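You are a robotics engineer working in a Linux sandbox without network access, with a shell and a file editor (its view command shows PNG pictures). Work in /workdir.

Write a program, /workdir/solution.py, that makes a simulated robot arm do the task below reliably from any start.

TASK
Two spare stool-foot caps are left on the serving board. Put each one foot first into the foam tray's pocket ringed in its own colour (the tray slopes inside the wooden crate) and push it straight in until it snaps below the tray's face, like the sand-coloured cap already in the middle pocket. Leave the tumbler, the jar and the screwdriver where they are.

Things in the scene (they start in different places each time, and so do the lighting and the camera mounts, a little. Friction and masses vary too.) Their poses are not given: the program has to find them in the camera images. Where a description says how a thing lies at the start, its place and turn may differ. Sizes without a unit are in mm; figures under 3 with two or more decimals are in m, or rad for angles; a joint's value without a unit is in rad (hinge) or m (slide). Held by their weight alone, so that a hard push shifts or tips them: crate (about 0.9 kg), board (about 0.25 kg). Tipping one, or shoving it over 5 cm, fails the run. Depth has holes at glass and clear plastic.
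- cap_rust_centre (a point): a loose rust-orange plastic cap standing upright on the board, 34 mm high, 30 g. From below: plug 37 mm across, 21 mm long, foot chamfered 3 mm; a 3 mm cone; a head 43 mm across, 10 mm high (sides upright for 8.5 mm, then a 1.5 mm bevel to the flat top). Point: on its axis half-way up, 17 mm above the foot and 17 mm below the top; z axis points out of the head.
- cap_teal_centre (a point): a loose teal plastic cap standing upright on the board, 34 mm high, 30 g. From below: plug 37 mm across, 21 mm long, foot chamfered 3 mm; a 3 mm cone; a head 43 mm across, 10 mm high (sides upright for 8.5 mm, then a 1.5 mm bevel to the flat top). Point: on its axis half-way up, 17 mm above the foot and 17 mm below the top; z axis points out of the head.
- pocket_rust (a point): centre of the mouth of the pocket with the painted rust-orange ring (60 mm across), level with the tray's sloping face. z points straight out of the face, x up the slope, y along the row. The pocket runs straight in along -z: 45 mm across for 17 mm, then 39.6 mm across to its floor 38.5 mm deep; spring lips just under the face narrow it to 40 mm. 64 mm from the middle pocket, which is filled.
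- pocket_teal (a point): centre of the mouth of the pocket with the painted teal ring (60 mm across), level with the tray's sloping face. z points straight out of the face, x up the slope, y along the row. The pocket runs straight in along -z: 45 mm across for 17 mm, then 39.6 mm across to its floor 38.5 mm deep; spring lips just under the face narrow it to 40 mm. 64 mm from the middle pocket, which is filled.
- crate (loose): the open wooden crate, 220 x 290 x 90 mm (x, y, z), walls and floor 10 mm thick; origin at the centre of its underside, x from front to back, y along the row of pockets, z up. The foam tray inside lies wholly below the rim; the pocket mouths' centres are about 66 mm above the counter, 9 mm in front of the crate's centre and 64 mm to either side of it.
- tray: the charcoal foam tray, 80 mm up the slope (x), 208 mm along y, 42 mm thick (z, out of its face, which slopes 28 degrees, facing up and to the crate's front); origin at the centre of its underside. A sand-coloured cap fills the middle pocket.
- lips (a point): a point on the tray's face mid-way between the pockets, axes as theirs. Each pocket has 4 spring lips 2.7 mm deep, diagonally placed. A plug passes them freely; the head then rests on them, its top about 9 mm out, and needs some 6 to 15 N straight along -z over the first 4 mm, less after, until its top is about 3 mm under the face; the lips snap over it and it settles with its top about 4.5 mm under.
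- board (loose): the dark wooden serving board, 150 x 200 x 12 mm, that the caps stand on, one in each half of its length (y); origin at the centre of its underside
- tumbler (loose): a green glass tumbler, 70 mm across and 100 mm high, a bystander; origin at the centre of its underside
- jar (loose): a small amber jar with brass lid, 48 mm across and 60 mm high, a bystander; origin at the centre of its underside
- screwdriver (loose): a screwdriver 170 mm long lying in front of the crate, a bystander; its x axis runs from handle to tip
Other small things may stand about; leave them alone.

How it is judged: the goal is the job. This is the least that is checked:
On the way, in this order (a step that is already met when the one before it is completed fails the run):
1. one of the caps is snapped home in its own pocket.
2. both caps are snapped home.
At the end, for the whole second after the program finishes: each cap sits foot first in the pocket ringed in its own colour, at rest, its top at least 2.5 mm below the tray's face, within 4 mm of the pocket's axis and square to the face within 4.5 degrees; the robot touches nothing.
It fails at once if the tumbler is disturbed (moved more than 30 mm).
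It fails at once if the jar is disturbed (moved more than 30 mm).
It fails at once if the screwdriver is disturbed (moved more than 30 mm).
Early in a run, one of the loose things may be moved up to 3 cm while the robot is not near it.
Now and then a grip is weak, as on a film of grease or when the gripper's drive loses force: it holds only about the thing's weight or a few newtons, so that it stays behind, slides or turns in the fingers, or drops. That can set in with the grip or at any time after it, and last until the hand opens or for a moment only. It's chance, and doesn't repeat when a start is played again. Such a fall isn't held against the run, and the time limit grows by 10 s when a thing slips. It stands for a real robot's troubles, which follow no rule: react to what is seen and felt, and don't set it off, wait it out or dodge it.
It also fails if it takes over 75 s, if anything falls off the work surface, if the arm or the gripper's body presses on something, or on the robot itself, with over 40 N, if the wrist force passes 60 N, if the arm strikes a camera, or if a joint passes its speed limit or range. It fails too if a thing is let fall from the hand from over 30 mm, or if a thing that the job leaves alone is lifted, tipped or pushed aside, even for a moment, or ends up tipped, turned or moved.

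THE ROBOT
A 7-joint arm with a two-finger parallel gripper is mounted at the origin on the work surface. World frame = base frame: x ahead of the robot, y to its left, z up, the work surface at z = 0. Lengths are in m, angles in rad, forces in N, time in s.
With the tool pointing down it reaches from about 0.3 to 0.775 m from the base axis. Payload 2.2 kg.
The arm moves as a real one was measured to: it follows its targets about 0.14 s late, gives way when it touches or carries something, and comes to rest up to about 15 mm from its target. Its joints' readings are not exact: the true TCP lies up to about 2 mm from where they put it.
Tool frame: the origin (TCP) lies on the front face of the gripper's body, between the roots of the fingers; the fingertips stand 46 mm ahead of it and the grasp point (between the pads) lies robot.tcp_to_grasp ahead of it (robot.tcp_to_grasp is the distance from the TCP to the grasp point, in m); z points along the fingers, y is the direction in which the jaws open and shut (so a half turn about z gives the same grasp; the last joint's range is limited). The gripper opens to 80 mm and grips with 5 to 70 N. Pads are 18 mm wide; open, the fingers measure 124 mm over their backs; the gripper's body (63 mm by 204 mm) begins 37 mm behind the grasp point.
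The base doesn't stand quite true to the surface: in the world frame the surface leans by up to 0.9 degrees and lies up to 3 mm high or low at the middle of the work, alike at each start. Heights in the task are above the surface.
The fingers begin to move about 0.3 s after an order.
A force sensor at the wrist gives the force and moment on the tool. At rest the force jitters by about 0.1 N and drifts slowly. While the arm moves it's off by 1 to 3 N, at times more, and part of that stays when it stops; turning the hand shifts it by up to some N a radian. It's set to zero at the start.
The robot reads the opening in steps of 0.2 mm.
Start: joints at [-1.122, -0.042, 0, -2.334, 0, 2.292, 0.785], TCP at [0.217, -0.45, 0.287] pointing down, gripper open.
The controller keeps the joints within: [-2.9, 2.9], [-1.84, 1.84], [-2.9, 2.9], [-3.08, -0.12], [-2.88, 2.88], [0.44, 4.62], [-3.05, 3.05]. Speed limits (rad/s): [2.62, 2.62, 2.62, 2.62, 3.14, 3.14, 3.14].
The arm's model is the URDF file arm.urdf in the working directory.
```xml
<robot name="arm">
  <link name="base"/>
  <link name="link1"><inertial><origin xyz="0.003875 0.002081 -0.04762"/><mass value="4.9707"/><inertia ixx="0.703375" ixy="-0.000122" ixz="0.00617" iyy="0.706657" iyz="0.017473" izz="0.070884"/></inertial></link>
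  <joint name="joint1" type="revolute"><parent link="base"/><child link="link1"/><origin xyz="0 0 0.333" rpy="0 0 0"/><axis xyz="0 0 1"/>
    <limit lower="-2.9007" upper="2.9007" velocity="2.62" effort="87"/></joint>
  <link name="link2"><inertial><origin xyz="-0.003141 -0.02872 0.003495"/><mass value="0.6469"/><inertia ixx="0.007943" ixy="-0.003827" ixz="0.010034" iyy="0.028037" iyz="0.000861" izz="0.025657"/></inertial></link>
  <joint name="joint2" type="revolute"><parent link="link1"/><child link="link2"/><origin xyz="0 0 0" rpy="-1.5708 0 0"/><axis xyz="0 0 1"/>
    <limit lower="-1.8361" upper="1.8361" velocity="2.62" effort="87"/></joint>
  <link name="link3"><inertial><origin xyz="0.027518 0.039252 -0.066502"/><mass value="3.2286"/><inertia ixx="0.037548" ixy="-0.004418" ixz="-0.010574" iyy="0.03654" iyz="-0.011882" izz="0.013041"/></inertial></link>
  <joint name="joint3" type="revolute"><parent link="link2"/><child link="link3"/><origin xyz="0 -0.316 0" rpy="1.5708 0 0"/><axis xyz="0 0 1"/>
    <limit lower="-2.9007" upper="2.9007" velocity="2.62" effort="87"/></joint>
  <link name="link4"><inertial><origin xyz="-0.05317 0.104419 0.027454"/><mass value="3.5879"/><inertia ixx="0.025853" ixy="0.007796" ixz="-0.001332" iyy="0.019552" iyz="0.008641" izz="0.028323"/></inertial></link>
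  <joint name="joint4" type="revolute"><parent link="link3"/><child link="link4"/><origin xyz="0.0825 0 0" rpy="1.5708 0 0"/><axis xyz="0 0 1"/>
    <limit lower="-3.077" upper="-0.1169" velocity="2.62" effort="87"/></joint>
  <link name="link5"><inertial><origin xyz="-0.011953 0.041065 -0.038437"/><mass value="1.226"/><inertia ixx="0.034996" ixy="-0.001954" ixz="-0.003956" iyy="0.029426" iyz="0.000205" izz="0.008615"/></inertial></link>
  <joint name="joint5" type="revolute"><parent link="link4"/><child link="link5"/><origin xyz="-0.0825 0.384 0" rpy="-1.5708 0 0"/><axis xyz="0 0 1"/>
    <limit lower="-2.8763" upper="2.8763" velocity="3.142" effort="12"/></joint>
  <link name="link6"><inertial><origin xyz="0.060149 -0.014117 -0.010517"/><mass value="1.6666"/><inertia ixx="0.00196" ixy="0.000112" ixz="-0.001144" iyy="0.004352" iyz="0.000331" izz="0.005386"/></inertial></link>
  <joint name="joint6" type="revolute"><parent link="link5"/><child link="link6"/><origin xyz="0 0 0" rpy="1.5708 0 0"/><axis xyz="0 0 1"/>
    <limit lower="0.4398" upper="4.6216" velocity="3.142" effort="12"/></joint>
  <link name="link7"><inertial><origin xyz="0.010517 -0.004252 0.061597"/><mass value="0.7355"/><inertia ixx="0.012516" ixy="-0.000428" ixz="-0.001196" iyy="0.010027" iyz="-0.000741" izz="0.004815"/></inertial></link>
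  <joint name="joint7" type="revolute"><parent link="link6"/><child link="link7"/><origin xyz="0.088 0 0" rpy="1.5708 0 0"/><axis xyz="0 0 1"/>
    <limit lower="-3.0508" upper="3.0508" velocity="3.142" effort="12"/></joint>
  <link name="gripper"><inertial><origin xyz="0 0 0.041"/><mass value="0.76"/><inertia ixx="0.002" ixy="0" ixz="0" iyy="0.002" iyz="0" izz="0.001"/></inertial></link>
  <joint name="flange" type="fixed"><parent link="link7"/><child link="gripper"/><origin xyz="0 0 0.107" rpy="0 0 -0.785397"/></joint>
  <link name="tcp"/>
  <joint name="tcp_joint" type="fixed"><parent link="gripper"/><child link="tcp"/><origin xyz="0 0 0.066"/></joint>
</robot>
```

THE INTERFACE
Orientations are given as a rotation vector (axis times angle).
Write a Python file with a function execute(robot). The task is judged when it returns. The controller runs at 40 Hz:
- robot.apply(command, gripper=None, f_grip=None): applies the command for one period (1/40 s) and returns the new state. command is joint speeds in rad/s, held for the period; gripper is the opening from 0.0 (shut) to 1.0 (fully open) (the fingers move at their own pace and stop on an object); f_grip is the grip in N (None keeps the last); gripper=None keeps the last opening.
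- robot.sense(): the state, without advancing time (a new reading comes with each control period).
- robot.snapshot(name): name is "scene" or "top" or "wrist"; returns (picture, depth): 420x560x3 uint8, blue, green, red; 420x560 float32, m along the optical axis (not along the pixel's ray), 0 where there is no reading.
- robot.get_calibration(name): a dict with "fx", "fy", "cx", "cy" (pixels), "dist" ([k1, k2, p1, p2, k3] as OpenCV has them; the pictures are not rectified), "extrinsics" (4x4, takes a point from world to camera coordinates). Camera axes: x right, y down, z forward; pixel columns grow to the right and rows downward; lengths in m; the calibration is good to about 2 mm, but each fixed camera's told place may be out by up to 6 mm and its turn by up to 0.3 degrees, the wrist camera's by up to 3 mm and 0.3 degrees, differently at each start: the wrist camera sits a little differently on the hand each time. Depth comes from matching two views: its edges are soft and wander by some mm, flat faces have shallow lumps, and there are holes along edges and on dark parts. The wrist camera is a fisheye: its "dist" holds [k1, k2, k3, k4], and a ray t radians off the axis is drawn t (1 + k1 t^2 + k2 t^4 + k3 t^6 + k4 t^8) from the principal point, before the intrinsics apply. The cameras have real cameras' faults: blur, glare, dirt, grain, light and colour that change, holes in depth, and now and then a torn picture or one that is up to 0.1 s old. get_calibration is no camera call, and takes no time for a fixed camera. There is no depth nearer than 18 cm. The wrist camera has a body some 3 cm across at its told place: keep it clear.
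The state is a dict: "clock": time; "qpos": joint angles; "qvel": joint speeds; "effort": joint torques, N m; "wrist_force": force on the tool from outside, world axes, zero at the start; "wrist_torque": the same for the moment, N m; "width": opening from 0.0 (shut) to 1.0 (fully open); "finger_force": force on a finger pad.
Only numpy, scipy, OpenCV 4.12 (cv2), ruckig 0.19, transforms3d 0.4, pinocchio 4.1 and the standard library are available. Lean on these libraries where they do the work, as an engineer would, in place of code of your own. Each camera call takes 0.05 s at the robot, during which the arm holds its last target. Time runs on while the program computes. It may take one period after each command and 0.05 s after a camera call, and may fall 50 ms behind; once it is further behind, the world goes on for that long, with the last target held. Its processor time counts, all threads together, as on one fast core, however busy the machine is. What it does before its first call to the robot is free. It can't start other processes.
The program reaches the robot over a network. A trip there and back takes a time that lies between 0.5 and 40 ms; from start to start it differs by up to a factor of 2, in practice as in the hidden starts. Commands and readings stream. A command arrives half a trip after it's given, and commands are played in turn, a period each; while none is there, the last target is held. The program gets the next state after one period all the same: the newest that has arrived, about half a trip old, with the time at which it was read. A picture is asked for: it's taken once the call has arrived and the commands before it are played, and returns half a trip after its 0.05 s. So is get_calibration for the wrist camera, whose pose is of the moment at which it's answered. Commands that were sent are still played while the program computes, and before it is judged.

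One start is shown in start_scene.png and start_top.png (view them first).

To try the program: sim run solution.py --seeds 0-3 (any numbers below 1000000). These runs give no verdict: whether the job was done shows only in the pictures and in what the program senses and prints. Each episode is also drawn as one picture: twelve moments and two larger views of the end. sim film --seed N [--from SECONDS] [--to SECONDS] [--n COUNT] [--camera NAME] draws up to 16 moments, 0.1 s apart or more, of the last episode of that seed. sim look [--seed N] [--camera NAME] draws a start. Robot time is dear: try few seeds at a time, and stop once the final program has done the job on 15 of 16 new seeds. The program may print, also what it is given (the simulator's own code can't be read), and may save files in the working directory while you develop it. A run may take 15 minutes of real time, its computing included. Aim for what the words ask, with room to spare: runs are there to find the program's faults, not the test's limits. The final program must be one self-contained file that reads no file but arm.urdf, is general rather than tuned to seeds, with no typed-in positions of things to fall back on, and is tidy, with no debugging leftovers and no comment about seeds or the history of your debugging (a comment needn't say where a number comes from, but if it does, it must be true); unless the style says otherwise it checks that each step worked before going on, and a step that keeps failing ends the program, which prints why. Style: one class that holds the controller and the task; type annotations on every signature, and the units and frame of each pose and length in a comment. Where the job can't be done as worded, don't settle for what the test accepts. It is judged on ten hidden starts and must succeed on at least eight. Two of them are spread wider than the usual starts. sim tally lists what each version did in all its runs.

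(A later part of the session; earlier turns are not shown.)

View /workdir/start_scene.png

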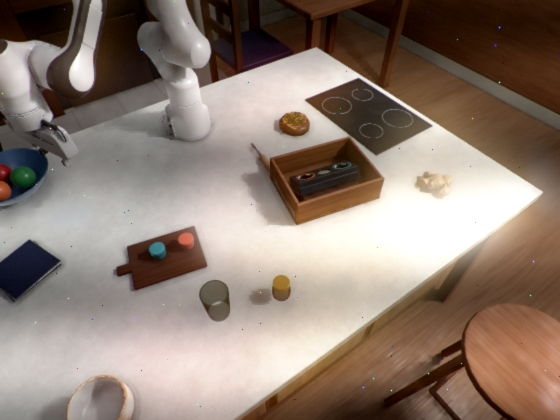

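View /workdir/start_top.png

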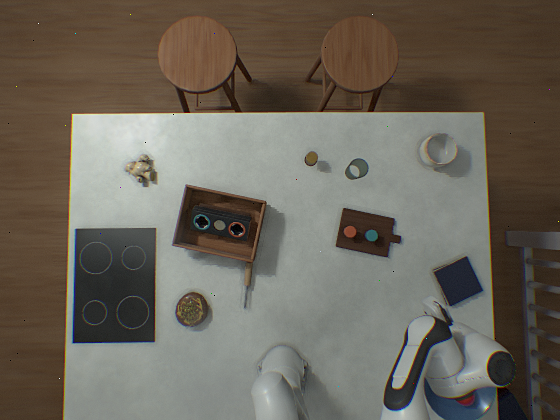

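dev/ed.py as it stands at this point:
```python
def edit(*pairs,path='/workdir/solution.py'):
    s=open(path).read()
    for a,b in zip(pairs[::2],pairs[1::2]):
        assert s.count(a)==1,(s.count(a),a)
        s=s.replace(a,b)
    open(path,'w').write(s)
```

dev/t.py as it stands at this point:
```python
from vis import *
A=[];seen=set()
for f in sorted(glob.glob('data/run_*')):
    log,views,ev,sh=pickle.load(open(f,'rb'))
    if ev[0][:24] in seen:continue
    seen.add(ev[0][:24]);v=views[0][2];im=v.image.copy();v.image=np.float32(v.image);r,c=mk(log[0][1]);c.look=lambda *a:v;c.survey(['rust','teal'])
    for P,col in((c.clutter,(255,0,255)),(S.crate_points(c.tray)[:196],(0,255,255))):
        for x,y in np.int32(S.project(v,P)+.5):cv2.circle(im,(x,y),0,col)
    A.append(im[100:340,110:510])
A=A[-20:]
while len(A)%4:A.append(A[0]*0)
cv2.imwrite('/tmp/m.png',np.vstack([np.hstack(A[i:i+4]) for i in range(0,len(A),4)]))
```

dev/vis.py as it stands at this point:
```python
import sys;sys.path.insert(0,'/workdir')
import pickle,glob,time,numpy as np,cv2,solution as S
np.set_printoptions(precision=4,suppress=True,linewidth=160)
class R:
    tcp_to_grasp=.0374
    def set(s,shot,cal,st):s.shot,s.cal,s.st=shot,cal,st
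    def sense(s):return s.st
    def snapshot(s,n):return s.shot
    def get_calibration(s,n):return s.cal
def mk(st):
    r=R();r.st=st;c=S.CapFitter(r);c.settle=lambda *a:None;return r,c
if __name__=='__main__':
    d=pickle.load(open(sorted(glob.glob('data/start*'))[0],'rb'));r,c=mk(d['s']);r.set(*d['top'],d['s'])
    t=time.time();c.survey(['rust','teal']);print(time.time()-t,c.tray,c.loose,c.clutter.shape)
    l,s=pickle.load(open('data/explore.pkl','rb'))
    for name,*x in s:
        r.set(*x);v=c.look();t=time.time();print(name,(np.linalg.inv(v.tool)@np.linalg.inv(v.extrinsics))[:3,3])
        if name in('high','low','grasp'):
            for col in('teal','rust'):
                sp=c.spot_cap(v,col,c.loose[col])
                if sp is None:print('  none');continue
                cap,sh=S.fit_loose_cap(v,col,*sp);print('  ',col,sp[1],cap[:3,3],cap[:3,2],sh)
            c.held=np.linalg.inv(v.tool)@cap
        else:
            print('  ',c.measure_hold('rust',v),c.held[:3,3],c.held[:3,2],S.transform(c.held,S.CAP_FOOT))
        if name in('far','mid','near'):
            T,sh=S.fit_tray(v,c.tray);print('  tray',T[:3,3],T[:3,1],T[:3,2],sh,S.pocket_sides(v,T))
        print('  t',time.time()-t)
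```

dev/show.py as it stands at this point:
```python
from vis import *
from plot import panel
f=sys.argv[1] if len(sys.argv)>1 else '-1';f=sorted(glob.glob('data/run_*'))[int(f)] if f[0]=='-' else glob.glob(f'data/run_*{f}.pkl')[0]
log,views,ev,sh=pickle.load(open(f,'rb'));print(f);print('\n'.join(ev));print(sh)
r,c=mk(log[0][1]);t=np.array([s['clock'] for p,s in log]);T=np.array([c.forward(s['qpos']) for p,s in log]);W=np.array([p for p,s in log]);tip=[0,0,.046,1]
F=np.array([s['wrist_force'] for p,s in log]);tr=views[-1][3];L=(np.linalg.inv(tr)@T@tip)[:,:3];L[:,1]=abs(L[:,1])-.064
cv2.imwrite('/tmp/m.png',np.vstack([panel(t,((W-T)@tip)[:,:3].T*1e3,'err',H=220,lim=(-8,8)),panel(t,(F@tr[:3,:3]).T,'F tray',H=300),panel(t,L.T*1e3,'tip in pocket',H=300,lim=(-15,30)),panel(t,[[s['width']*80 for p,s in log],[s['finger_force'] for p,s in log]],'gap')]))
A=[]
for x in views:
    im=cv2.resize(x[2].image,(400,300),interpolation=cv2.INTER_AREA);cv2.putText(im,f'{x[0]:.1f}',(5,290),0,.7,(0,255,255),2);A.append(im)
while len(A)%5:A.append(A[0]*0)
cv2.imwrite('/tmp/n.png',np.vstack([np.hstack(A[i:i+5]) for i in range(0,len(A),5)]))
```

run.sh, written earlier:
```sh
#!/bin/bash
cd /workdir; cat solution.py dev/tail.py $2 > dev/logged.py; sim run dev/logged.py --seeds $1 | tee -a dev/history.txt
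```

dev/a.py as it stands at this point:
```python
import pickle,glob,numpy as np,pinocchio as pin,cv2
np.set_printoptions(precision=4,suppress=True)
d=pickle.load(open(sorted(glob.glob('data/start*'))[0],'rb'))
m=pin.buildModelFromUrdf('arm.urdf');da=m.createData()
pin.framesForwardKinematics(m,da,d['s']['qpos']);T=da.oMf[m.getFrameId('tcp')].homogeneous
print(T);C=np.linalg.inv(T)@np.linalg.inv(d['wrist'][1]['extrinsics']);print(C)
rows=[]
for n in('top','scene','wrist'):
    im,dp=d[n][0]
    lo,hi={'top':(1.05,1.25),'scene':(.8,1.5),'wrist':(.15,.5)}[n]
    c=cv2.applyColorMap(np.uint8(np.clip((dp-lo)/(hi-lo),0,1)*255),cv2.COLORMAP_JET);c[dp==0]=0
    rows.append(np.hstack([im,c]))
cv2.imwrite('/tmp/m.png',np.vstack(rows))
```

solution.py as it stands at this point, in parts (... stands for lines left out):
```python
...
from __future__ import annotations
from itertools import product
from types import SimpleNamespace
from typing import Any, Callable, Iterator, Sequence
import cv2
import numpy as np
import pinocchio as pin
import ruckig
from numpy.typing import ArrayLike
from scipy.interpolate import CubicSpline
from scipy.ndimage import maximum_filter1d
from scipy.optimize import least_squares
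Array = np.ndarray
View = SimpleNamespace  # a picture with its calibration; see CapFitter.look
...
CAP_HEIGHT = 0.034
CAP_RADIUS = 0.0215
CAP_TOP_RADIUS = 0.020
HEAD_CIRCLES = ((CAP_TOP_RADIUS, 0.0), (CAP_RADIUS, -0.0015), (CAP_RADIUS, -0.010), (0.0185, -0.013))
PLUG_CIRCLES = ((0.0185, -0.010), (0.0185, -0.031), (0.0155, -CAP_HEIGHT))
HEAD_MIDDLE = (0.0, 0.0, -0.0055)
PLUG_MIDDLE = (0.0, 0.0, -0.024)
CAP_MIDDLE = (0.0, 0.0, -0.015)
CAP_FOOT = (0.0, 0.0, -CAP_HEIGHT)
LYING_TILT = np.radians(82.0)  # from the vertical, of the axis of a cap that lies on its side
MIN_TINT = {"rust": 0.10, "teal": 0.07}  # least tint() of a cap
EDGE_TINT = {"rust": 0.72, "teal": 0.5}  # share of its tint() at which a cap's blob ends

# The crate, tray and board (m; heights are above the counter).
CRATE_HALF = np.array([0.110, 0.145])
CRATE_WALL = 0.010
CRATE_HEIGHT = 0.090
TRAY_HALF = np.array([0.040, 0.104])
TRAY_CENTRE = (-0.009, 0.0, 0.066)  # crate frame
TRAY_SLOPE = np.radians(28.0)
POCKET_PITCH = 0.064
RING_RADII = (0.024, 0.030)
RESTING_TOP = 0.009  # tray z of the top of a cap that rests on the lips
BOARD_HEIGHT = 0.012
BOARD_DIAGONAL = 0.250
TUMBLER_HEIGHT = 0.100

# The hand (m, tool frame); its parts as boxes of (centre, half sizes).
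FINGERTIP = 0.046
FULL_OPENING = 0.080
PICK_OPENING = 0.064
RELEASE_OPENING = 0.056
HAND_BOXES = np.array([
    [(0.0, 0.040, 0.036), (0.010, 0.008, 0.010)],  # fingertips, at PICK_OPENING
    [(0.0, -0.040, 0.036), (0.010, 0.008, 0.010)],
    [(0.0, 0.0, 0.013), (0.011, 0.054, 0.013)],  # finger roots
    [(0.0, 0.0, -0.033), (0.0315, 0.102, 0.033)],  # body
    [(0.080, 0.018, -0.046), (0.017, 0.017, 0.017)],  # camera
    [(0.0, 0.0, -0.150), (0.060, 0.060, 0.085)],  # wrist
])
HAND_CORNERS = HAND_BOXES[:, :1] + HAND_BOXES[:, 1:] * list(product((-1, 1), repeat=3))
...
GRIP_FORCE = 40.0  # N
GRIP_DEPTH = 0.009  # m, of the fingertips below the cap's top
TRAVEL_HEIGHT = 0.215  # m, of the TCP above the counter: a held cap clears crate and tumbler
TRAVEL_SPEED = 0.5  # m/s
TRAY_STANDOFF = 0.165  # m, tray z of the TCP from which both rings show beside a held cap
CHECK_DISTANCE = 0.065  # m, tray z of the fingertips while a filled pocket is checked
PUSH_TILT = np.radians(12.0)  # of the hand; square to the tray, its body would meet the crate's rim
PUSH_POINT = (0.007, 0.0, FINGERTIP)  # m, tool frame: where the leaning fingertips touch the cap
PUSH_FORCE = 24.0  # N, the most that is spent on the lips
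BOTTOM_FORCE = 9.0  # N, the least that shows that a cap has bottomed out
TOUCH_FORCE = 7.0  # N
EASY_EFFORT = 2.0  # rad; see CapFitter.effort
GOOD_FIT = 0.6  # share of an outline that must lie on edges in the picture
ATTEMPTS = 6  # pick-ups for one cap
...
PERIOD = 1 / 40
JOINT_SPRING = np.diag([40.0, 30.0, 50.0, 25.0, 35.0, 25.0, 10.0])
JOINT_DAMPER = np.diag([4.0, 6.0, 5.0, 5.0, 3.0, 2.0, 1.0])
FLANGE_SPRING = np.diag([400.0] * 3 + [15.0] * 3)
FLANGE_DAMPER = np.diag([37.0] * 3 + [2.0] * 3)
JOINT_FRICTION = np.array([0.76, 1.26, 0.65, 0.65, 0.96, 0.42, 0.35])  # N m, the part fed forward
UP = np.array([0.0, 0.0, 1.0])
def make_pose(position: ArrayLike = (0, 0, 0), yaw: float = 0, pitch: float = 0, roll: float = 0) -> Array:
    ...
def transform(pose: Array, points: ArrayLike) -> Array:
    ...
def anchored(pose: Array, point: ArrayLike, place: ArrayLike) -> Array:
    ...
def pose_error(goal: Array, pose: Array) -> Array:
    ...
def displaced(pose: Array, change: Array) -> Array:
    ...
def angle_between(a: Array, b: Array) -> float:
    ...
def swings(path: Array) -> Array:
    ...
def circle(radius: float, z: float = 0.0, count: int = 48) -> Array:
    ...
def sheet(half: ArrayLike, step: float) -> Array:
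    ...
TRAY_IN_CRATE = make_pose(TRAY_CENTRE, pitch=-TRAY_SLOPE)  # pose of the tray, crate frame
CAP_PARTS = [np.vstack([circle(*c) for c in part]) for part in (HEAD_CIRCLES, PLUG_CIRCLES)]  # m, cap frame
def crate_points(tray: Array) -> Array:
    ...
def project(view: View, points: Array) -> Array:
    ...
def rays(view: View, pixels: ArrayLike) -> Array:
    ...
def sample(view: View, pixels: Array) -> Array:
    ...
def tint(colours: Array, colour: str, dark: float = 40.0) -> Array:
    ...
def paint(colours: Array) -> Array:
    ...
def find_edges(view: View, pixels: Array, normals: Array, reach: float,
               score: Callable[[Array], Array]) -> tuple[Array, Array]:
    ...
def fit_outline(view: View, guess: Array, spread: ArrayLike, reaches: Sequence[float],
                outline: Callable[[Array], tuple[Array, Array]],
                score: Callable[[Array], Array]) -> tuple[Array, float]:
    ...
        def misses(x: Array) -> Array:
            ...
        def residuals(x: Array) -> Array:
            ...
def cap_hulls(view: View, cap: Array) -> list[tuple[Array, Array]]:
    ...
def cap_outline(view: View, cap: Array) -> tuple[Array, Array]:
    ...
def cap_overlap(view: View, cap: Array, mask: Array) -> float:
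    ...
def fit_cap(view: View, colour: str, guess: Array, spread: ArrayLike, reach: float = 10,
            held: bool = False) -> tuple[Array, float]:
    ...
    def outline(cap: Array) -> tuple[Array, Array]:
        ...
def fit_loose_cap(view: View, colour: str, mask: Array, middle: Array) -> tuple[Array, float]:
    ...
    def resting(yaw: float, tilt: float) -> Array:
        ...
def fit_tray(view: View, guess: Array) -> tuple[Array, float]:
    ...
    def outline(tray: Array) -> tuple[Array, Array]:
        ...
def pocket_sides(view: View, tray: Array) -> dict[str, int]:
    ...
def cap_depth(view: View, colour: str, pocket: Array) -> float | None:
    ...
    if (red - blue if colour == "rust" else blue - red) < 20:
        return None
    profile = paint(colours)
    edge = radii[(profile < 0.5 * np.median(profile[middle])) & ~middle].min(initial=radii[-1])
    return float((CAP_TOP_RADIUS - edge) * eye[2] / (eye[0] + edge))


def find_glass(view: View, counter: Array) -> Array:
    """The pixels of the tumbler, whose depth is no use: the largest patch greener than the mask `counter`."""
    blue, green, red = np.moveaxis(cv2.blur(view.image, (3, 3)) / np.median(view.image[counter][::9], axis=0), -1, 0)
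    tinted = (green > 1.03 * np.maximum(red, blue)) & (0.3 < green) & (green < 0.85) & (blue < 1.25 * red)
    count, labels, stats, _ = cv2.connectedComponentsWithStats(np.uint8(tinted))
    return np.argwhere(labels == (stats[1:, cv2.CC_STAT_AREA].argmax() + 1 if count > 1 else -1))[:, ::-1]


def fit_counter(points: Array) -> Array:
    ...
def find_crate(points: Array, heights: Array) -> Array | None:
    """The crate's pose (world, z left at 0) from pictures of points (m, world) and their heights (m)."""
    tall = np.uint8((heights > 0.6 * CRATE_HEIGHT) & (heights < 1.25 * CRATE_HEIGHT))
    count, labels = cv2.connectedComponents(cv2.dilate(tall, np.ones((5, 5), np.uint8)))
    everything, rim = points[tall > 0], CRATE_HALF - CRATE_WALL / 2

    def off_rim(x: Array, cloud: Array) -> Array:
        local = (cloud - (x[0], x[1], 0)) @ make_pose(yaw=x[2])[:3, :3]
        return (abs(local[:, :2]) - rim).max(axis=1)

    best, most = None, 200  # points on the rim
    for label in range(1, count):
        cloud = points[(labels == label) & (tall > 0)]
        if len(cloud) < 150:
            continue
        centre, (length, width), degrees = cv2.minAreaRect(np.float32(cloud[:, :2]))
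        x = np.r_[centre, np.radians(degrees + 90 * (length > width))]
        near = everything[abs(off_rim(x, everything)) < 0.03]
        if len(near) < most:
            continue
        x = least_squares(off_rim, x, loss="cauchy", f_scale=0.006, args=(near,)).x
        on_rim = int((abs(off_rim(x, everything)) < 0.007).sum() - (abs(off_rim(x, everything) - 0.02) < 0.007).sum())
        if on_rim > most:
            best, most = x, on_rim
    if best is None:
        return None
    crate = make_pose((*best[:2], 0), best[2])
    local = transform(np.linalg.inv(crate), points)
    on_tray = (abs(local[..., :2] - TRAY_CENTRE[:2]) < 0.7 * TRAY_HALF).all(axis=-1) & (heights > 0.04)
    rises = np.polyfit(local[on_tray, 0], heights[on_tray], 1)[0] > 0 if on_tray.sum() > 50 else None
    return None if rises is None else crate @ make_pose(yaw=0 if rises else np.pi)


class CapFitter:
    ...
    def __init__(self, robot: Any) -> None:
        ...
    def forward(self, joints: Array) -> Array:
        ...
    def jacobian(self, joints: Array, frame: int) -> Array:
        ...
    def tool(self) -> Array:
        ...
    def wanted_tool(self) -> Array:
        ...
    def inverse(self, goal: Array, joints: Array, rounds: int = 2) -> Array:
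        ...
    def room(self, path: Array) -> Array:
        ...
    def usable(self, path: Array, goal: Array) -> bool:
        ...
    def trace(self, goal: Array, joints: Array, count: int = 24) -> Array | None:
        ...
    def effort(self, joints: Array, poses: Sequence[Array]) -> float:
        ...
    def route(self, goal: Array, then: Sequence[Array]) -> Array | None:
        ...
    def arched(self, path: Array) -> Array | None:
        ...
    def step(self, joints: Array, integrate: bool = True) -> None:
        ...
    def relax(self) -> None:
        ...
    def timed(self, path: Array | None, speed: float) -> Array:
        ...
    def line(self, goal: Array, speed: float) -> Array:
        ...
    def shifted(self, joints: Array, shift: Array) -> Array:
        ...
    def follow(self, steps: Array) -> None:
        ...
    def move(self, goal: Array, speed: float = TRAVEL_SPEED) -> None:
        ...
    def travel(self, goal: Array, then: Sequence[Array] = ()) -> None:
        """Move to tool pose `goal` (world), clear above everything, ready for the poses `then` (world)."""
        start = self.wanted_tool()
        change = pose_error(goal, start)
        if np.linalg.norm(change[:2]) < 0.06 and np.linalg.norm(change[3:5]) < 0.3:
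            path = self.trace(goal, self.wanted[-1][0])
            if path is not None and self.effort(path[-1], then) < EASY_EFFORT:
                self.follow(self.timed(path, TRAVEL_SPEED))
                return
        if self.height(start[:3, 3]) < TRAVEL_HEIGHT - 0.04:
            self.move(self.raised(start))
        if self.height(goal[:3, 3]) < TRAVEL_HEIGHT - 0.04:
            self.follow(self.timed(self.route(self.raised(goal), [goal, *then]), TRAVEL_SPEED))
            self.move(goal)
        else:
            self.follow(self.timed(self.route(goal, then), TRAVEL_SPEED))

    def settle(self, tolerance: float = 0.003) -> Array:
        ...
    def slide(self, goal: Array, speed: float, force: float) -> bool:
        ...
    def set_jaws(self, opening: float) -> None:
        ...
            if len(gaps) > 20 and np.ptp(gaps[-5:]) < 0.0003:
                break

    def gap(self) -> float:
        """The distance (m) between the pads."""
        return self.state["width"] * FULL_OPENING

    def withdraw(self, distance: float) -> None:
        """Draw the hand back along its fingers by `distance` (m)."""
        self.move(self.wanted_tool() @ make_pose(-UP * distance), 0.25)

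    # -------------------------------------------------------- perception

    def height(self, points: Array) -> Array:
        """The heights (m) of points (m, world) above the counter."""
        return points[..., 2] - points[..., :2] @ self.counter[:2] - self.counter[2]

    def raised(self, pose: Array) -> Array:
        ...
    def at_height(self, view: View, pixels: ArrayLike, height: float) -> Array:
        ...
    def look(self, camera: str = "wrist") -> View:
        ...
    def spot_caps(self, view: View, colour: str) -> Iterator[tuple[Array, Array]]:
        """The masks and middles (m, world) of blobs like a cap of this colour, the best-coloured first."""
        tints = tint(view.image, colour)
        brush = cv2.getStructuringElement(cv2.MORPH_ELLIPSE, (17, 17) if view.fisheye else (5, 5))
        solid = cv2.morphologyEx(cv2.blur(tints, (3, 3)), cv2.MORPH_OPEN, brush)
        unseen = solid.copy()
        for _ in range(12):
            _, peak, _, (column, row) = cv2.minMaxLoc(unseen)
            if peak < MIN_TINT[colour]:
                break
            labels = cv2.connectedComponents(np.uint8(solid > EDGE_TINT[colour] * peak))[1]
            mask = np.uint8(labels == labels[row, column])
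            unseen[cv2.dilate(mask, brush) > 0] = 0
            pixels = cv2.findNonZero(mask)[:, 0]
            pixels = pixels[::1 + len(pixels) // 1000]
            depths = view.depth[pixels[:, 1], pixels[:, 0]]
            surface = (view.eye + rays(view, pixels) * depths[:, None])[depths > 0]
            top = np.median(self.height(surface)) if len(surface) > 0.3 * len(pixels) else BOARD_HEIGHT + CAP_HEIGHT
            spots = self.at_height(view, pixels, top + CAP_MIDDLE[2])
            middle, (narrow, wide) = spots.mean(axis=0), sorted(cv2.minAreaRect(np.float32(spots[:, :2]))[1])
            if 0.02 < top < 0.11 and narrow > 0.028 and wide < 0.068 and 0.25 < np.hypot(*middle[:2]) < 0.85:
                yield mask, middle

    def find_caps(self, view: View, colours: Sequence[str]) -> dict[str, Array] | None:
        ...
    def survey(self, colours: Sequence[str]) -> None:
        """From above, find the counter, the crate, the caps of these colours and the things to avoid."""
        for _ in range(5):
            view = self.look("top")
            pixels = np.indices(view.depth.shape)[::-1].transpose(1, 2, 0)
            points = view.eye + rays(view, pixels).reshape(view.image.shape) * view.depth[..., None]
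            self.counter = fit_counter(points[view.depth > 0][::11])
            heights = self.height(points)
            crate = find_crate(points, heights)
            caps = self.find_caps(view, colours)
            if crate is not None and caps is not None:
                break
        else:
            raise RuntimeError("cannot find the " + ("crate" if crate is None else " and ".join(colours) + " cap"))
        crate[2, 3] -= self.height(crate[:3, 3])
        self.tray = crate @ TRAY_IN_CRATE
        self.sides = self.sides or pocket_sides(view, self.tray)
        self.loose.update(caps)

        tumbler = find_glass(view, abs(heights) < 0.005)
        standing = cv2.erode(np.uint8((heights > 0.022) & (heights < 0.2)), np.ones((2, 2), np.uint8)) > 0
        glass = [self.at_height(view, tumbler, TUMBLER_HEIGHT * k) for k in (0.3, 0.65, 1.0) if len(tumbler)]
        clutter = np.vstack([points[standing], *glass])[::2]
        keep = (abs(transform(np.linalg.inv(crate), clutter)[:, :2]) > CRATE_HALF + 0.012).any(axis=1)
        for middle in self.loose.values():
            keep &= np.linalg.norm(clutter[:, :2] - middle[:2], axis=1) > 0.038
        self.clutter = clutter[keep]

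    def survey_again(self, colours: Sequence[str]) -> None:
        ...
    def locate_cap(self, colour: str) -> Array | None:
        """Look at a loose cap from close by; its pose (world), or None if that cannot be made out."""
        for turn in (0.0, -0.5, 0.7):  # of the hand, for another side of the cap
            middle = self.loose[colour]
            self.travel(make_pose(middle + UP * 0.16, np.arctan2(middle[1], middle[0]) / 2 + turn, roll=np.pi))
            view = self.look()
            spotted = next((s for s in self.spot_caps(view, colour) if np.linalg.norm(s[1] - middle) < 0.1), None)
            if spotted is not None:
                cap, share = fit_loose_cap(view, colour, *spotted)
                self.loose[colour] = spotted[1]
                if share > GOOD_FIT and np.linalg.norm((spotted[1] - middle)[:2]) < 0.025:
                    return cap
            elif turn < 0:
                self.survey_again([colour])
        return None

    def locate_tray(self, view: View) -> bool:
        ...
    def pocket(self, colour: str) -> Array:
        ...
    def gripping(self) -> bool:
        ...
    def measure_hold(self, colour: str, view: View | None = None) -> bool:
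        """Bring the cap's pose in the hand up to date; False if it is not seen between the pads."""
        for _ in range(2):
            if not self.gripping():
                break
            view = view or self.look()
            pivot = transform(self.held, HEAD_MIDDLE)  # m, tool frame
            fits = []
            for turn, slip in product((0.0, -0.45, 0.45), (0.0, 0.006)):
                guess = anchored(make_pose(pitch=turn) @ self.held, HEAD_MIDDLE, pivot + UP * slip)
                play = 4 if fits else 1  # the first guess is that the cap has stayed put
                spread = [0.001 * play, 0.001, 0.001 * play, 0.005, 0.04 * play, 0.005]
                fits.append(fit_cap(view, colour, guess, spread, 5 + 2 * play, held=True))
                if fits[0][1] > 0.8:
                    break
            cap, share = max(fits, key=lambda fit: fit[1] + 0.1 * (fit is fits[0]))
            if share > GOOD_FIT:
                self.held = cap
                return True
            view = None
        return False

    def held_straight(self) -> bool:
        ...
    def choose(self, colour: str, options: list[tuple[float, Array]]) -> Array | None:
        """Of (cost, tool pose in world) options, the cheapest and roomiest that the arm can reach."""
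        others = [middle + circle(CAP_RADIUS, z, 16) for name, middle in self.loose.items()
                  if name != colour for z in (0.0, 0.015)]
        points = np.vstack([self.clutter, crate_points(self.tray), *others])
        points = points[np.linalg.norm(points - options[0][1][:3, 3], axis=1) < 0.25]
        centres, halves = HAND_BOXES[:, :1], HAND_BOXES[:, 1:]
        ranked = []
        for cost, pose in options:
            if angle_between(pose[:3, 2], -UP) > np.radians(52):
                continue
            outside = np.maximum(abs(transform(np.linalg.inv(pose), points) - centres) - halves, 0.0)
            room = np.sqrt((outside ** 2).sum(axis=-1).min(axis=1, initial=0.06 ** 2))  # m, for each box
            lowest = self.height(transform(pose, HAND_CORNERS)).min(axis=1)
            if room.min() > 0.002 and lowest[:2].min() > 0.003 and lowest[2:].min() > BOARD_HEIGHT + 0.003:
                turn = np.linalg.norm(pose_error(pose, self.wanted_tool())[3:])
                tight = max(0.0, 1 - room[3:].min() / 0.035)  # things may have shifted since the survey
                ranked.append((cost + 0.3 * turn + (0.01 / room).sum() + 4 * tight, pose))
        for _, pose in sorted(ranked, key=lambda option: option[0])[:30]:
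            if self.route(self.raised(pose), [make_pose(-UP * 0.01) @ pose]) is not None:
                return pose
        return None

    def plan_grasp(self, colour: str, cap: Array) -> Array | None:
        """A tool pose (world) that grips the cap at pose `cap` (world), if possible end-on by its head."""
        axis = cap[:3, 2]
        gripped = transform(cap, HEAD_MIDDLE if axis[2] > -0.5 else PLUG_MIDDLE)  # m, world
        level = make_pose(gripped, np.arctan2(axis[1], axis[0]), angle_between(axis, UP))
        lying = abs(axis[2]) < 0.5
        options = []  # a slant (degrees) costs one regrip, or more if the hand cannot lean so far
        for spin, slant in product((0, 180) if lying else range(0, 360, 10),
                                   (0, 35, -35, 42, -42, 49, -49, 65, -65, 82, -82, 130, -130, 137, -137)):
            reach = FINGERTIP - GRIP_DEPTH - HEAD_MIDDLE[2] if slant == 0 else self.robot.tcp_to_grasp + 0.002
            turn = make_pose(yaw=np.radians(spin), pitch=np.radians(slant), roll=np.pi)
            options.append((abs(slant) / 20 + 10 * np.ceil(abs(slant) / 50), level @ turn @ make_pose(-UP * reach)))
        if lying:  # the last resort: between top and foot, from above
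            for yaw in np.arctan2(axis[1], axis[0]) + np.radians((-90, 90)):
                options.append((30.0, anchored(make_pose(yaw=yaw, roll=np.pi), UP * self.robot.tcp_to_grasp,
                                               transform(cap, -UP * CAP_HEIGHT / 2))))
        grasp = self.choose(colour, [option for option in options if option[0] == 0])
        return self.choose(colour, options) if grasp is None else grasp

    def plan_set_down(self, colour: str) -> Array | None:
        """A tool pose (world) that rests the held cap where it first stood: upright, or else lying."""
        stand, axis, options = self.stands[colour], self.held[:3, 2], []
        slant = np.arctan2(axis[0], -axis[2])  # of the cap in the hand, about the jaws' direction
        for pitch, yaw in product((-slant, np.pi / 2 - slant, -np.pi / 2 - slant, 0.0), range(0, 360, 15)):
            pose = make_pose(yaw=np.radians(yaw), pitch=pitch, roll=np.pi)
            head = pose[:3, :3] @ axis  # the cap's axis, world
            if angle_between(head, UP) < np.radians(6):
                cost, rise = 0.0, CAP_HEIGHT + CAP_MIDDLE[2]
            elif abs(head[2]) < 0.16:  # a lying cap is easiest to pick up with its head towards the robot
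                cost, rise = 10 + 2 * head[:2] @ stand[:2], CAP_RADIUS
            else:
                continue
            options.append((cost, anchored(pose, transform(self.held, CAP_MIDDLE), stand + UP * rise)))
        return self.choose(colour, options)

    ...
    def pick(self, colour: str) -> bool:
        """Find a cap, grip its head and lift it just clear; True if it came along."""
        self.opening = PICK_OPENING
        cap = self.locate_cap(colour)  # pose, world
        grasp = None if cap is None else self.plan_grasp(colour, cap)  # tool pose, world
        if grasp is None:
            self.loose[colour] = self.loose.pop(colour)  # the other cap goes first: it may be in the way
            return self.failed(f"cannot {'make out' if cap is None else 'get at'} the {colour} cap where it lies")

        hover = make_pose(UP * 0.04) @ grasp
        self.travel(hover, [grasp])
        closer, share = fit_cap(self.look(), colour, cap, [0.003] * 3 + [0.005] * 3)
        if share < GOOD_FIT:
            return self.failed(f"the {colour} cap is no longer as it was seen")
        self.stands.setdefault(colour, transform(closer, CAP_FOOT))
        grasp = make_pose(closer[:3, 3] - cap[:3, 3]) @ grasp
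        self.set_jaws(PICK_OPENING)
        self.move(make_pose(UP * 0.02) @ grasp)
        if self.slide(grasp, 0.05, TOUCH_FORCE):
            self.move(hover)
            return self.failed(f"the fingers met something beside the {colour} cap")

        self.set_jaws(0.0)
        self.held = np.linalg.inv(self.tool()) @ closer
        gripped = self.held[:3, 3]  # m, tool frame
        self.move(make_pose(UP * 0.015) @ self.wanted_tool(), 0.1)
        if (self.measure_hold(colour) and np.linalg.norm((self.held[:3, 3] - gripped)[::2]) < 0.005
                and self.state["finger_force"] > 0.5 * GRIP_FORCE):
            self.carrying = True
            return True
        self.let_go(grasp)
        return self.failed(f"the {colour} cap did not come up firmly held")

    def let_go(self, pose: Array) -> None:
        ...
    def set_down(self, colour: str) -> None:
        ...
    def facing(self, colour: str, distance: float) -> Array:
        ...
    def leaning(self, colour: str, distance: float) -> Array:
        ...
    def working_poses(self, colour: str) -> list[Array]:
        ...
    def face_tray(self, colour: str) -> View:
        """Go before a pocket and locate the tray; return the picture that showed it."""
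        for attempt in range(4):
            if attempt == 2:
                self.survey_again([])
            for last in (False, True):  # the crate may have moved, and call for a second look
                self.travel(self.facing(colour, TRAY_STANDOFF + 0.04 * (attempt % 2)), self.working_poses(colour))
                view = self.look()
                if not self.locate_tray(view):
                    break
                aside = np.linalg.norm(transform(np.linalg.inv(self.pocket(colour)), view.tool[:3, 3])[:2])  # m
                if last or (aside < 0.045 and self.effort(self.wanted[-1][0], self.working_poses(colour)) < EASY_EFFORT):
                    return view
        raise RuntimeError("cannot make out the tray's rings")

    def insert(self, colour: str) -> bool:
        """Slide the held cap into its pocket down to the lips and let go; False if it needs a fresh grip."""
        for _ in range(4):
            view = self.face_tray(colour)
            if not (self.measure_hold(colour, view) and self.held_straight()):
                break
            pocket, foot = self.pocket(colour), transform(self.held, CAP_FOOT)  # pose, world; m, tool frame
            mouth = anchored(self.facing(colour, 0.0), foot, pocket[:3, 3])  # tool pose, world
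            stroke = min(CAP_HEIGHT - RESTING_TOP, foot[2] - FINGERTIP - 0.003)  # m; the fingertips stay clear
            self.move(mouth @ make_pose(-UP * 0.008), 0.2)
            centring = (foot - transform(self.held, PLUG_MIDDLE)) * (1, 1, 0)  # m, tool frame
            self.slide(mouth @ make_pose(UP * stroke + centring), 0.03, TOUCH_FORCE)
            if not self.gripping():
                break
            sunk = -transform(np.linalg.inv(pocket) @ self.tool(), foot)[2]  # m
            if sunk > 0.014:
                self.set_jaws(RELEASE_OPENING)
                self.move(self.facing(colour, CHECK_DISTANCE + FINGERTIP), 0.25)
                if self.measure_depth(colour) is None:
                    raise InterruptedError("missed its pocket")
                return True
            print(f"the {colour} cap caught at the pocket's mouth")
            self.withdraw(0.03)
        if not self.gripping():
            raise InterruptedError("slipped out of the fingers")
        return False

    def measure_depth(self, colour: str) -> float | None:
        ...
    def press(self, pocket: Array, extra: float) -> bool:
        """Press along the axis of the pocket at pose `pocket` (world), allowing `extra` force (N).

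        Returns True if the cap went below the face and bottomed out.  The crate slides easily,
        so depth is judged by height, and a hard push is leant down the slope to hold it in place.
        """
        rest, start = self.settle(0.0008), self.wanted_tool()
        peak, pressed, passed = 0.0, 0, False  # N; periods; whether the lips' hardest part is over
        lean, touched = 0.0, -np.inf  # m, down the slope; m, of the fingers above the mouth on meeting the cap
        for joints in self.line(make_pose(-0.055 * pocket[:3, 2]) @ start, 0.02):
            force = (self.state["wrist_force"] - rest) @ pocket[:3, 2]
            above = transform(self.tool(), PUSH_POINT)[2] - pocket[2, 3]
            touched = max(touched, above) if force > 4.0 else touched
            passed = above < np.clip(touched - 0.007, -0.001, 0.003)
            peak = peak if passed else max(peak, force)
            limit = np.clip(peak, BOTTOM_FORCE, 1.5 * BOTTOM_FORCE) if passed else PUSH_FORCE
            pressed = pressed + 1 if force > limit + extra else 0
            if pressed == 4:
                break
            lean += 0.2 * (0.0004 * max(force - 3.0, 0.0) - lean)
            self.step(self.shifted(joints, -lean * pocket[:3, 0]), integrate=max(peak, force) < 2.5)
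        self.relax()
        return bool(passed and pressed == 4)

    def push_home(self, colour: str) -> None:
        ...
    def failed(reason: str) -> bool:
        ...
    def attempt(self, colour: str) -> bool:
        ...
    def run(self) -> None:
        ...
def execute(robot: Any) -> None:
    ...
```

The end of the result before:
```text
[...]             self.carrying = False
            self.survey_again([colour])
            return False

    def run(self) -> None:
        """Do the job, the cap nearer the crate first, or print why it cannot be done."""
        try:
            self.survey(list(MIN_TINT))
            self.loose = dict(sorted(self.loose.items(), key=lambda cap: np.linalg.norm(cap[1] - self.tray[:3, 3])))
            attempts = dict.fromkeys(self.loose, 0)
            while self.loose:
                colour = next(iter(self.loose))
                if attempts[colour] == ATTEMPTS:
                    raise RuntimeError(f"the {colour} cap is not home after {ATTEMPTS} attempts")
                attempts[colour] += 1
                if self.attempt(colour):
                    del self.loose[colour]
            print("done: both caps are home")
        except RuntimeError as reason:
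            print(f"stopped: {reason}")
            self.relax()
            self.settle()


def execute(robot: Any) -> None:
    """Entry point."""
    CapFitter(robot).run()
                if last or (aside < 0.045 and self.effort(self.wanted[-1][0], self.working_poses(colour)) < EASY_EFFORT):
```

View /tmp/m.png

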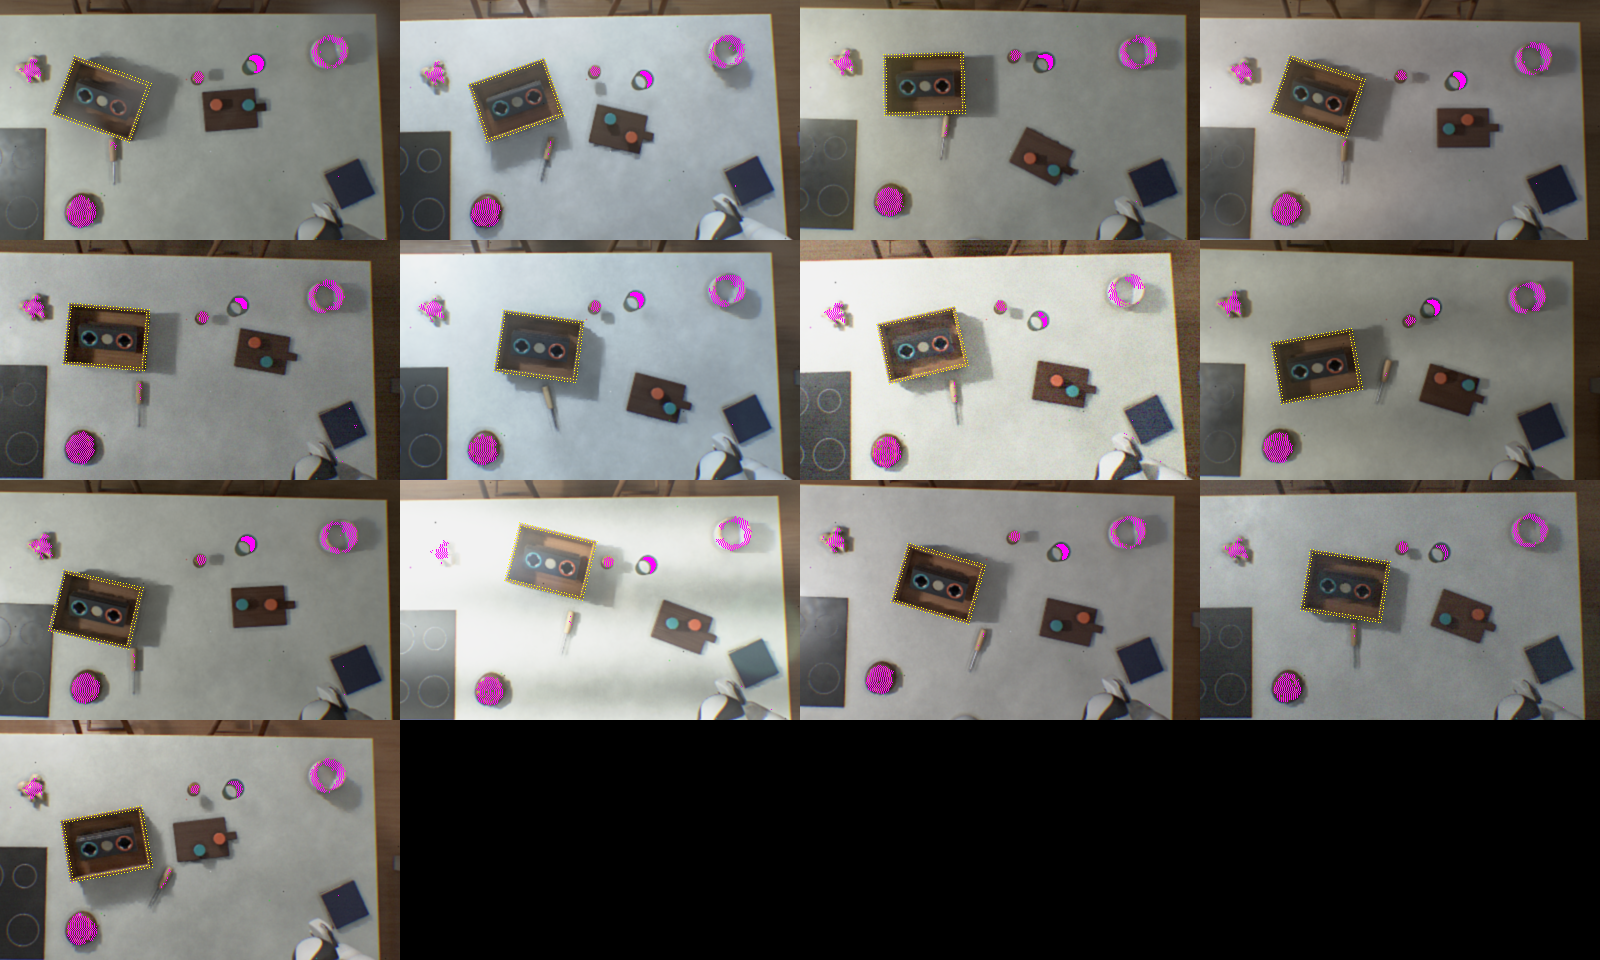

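```bash
cd /workdir/dev; python3 - <<'E'
from ed import edit
edit('''def find_glass(view: View, counter: Array) -> Array:
    """The pixels of the tumbler, whose depth is no use: the largest patch greener than the mask `counter`."""''',
'''def find_tumbler(view: View, counter: Array) -> tuple[float, float] | None:
    """The pixel amid the largest patch greener than the mask `counter`: depth does not show glass."""''',
'''    return np.argwhere(labels == (stats[1:, cv2.CC_STAT_AREA].argmax() + 1 if count > 1 else -1))[:, ::-1]
''','''    if count == 1:
        return None
    return cv2.minEnclosingCircle(cv2.findNonZero(np.uint8(labels == stats[1:, cv2.CC_STAT_AREA].argmax() + 1)))[0]
''','''        tumbler = find_glass(view, abs(heights) < 0.005)
''','','''        glass = [self.at_height(view, tumbler, TUMBLER_HEIGHT * k) for k in (0.3, 0.65, 1.0) if len(tumbler)]
        clutter = np.vstack([points[standing], *glass])[::2]
''','''        clutter, tumbler = points[standing][::2], find_tumbler(view, abs(heights) < 0.005)
        if tumbler is not None:
            rim = self.at_height(view, tumbler, TUMBLER_HEIGHT)  # m, world: its centre
            clutter = np.vstack([clutter, *(rim + circle(TUMBLER_RADIUS, -z) for z in (0.0, 0.03, 0.06))])
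''','TUMBLER_HEIGHT = 0.100\n','TUMBLER_HEIGHT = 0.100\nTUMBLER_RADIUS = 0.040  # with a margin\n',
'''            caps = self.find_caps(view, colours)
''','''            caps = self.find_caps(view, colours)
            if caps is None:
                caps = self.find_caps(self.look("scene"), colours)
''','wide < 0.068','wide < 0.08',
'''                if last or (aside < 0.045 and self.effort(self.wanted[-1][0], self.working_poses(colour)) < EASY_EFFORT):
''','''                effort = self.effort(self.wanted[-1][0], self.working_poses(colour))
                if last or (aside < 0.045 and effort < EASY_EFFORT):
''','''    def withdraw(self, distance: float) -> None:
        """Draw the hand back along its fingers by `distance` (m)."""
        self.move(self.wanted_tool() @ make_pose(-UP * distance), 0.25)

''','','self.withdraw(0.03)','self.move(self.wanted_tool() @ make_pose(-UP * 0.03), 0.2)',
'hover = make_pose(UP * 0.04) @ grasp\n','hover = make_pose(UP * 0.04) @ grasp  # tool pose, world\n',
'[0.003] * 3 + [0.005] * 3)\n','[0.003] * 3 + [0.005] * 3)  # pose, world\n',
'angle_between(axis, UP))\n        lying','angle_between(axis, UP))  # pose, world; y level\n        lying',
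'* view.depth[..., None]\n','* view.depth[..., None]  # m, world\n','crate = find_crate(points, heights)\n','crate = find_crate(points, heights)  # pose, world\n',
'[depths > 0]\n','[depths > 0]  # m, world\n','top + CAP_MIDDLE[2])\n','top + CAP_MIDDLE[2])  # m, world\n',
'crate_points(self.tray), *others])\n','crate_points(self.tray), *others])  # m, world\n',
'pitch=pitch, roll=np.pi)\n','pitch=pitch, roll=np.pi)  # tool pose, world\n',
'            middle = self.loose[colour]\n','            middle = self.loose[colour]  # m, world\n',
'crate = make_pose((*best[:2], 0), best[2])\n','crate = make_pose((*best[:2], 0), best[2])  # pose, world; it may be back to front\n',
'local = transform(np.linalg.inv(crate), points)\n','local = transform(np.linalg.inv(crate), points)  # m, crate frame\n',
'rest, start = self.settle(0.0008), self.wanted_tool()\n','rest, start = self.settle(0.0008), self.wanted_tool()  # N, world; tool pose, world\n',
'        start = self.wanted_tool()\n','        start = self.wanted_tool()  # pose, world\n',
'pivot + UP * slip)\n','pivot + UP * slip)  # pose, tool frame\n',
'# The crate, tray and board','# The crate, tray, board and tumbler')
E
cd ..; python3 dev/t.py; cat > dev/s.py <<'E'
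from vis import *
d=pickle.load(open(sorted(glob.glob('data/start*'))[0],'rb'));r,c=mk(d['s']);r.set(*d['top'],d['s']);c.survey(['rust','teal']);print(c.loose);c.loose={}
r.set(*d['scene'],d['s']);print(c.find_caps(c.look('scene'),['rust','teal']))
E
python3 dev/s.py; cat > dev/fault.py <<'E'

# development only: first insertion aimed 8 mm off; second cap let go as it enters the pocket
_mh=Logged.measure_hold
def _off(s,c,v=None):
    if getattr(s,'bent',0)==1: s.held=make_pose((0,-.008,0))@s.held; s.bent=2
    r=_mh(s,c,v)
    if v is not None and not hasattr(s,'bent'): s.bent=1; s.held=make_pose((0,.008,0))@s.held
    return r
Logged.measure_hold=_off
_step=Logged.step
def _dropping(s,j,integrate=True):
    p=transform(np.linalg.inv(s.tray),s.tool()[:3,3])
    if not hasattr(s,'t_drop') and len(s.loose)==1 and s.carrying and abs(p[1])<.08 and p[2]<.073: s.t_drop=s.state['clock']
    t=s.state['clock']-getattr(s,'t_drop',1e9)
    if 0<t<.2: s.opening=.05
    elif .2<=t<.4: s.opening=0.
    _step(s,j,integrate)
Logged.step=_dropping
E
dev/run.sh 14 dev/fault.py; python3 dev/show.py | cut -c1-150
```

View /tmp/n.png

```text
{'rust': array([ 0.5988, -0.1668,  0.0289]), 'teal': array([ 0.5965, -0.2834,  0.0326])}
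{'rust': array([ 0.5813, -0.1591,  0.0268]), 'teal': array([ 0.5777, -0.2807,  0.0276])}
seed 14: ran (39.75 s, 0.24 s of it while the program computed)
  peaks (forces smoothed over 0.04 s; joint_speed as a share of its limit): {'wrist_N': 12.52, 'joint_speed': 0.55}
  printed:
    the teal cap caught at the pocket's mouth
    the teal cap is home
    the rust cap is home
    done: both caps are home
    log data/run_1799221362.763.pkl end 38.3917
seed 14 drawn, picture: /workdir/pics/film_23_14.png
1 run
data/run_1799221362.763.pkl
0.2 survey ([534.1, 236.4, 71.4], 14.2, {'rust': [593.0, -309.2, 38.1], 'teal': [553.9, -246.1, 37.0]})
2.0 locate_cap ([552.6, -249.3, 46.4], [-0.4, -2.2, 1000.0])
4.8 slide (False, 'tip in tray', [-103.3, -474.0, 16.8], 'left', [-0.2, 0.1, 0.0])
6.2 measure_hold (True, [-0.4, 0.6, 36.4], [-5.8, -1.6], 41.6, 0.86)
9.2 locate_tray (True, [555.1, 229.8, 62.4], 1.0)
9.2 measure_hold (True, [-0.4, 0.5, 36.4], [-8.4, -1.2], 41.6, 1.0)
11.1 slide (True, 'tip in tray', [2.1, 72.6, 20.1], 'left', [6.3, 1.6, -15.9])
12.8 locate_tray (True, [557.5, 231.3, 62.4], 1.0)
12.8 measure_hold (True, [-0.4, 0.5, 36.4], [-7.8, -1.1], 41.6, 1.0)
15.2 slide (False, 'tip in tray', [0.3, 64.5, 2.6], 'left', [-0.2, -0.0, 0.3])
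16.7 locate_tray (True, [557.4, 231.2, 62.2], 0.97)
16.7 measure_depth -0.010680980445353044
19.6 press (True, [0.6, 0.6, -6.9])
20.7 locate_tray (True, [559.4, 232.2, 63.5], 1.0)
20.7 measure_depth 0.004631032732722367
23.6 locate_cap ([592.5, -308.9, 47.0], [1.3, 0.7, 1000.0])
26.1 slide (False, 'tip in tray', [-91.6, -535.0, 15.3], 'left', [-0.2, -0.0, 0.0])
27.5 measure_hold (True, [-0.6, 0.4, 37.0], [2.2, -0.6], 41.5, 0.93)
30.4 locate_tray (True, [559.6, 232.1, 62.8], 1.0)
30.4 measure_hold (True, [-0.5, 0.4, 36.7], [-3.0, -0.6], 41.5, 0.95)
33.0 slide (False, 'tip in tray', [1.5, -63.7, 5.7], 'left', [0.4, 0.2, -2.8])
34.5 locate_tray (True, [560.4, 232.2, 63.0], 1.0)
34.5 measure_depth -0.011461277942745544
37.3 press (True, [0.4, -0.2, -6.8])
38.4 locate_tray (True, [561.7, 232.5, 63.9], 1.0)
38.4 measure_depth 0.004569370635979735
[0.87, 0.59, 0.85, 0.86, 1.0, 1.0, 1.0, 1.0, 0.97, 1.0, 0.97, 0.66, 0.88, 0.93, 1.0, 0.95, 1.0, 1.0]
```

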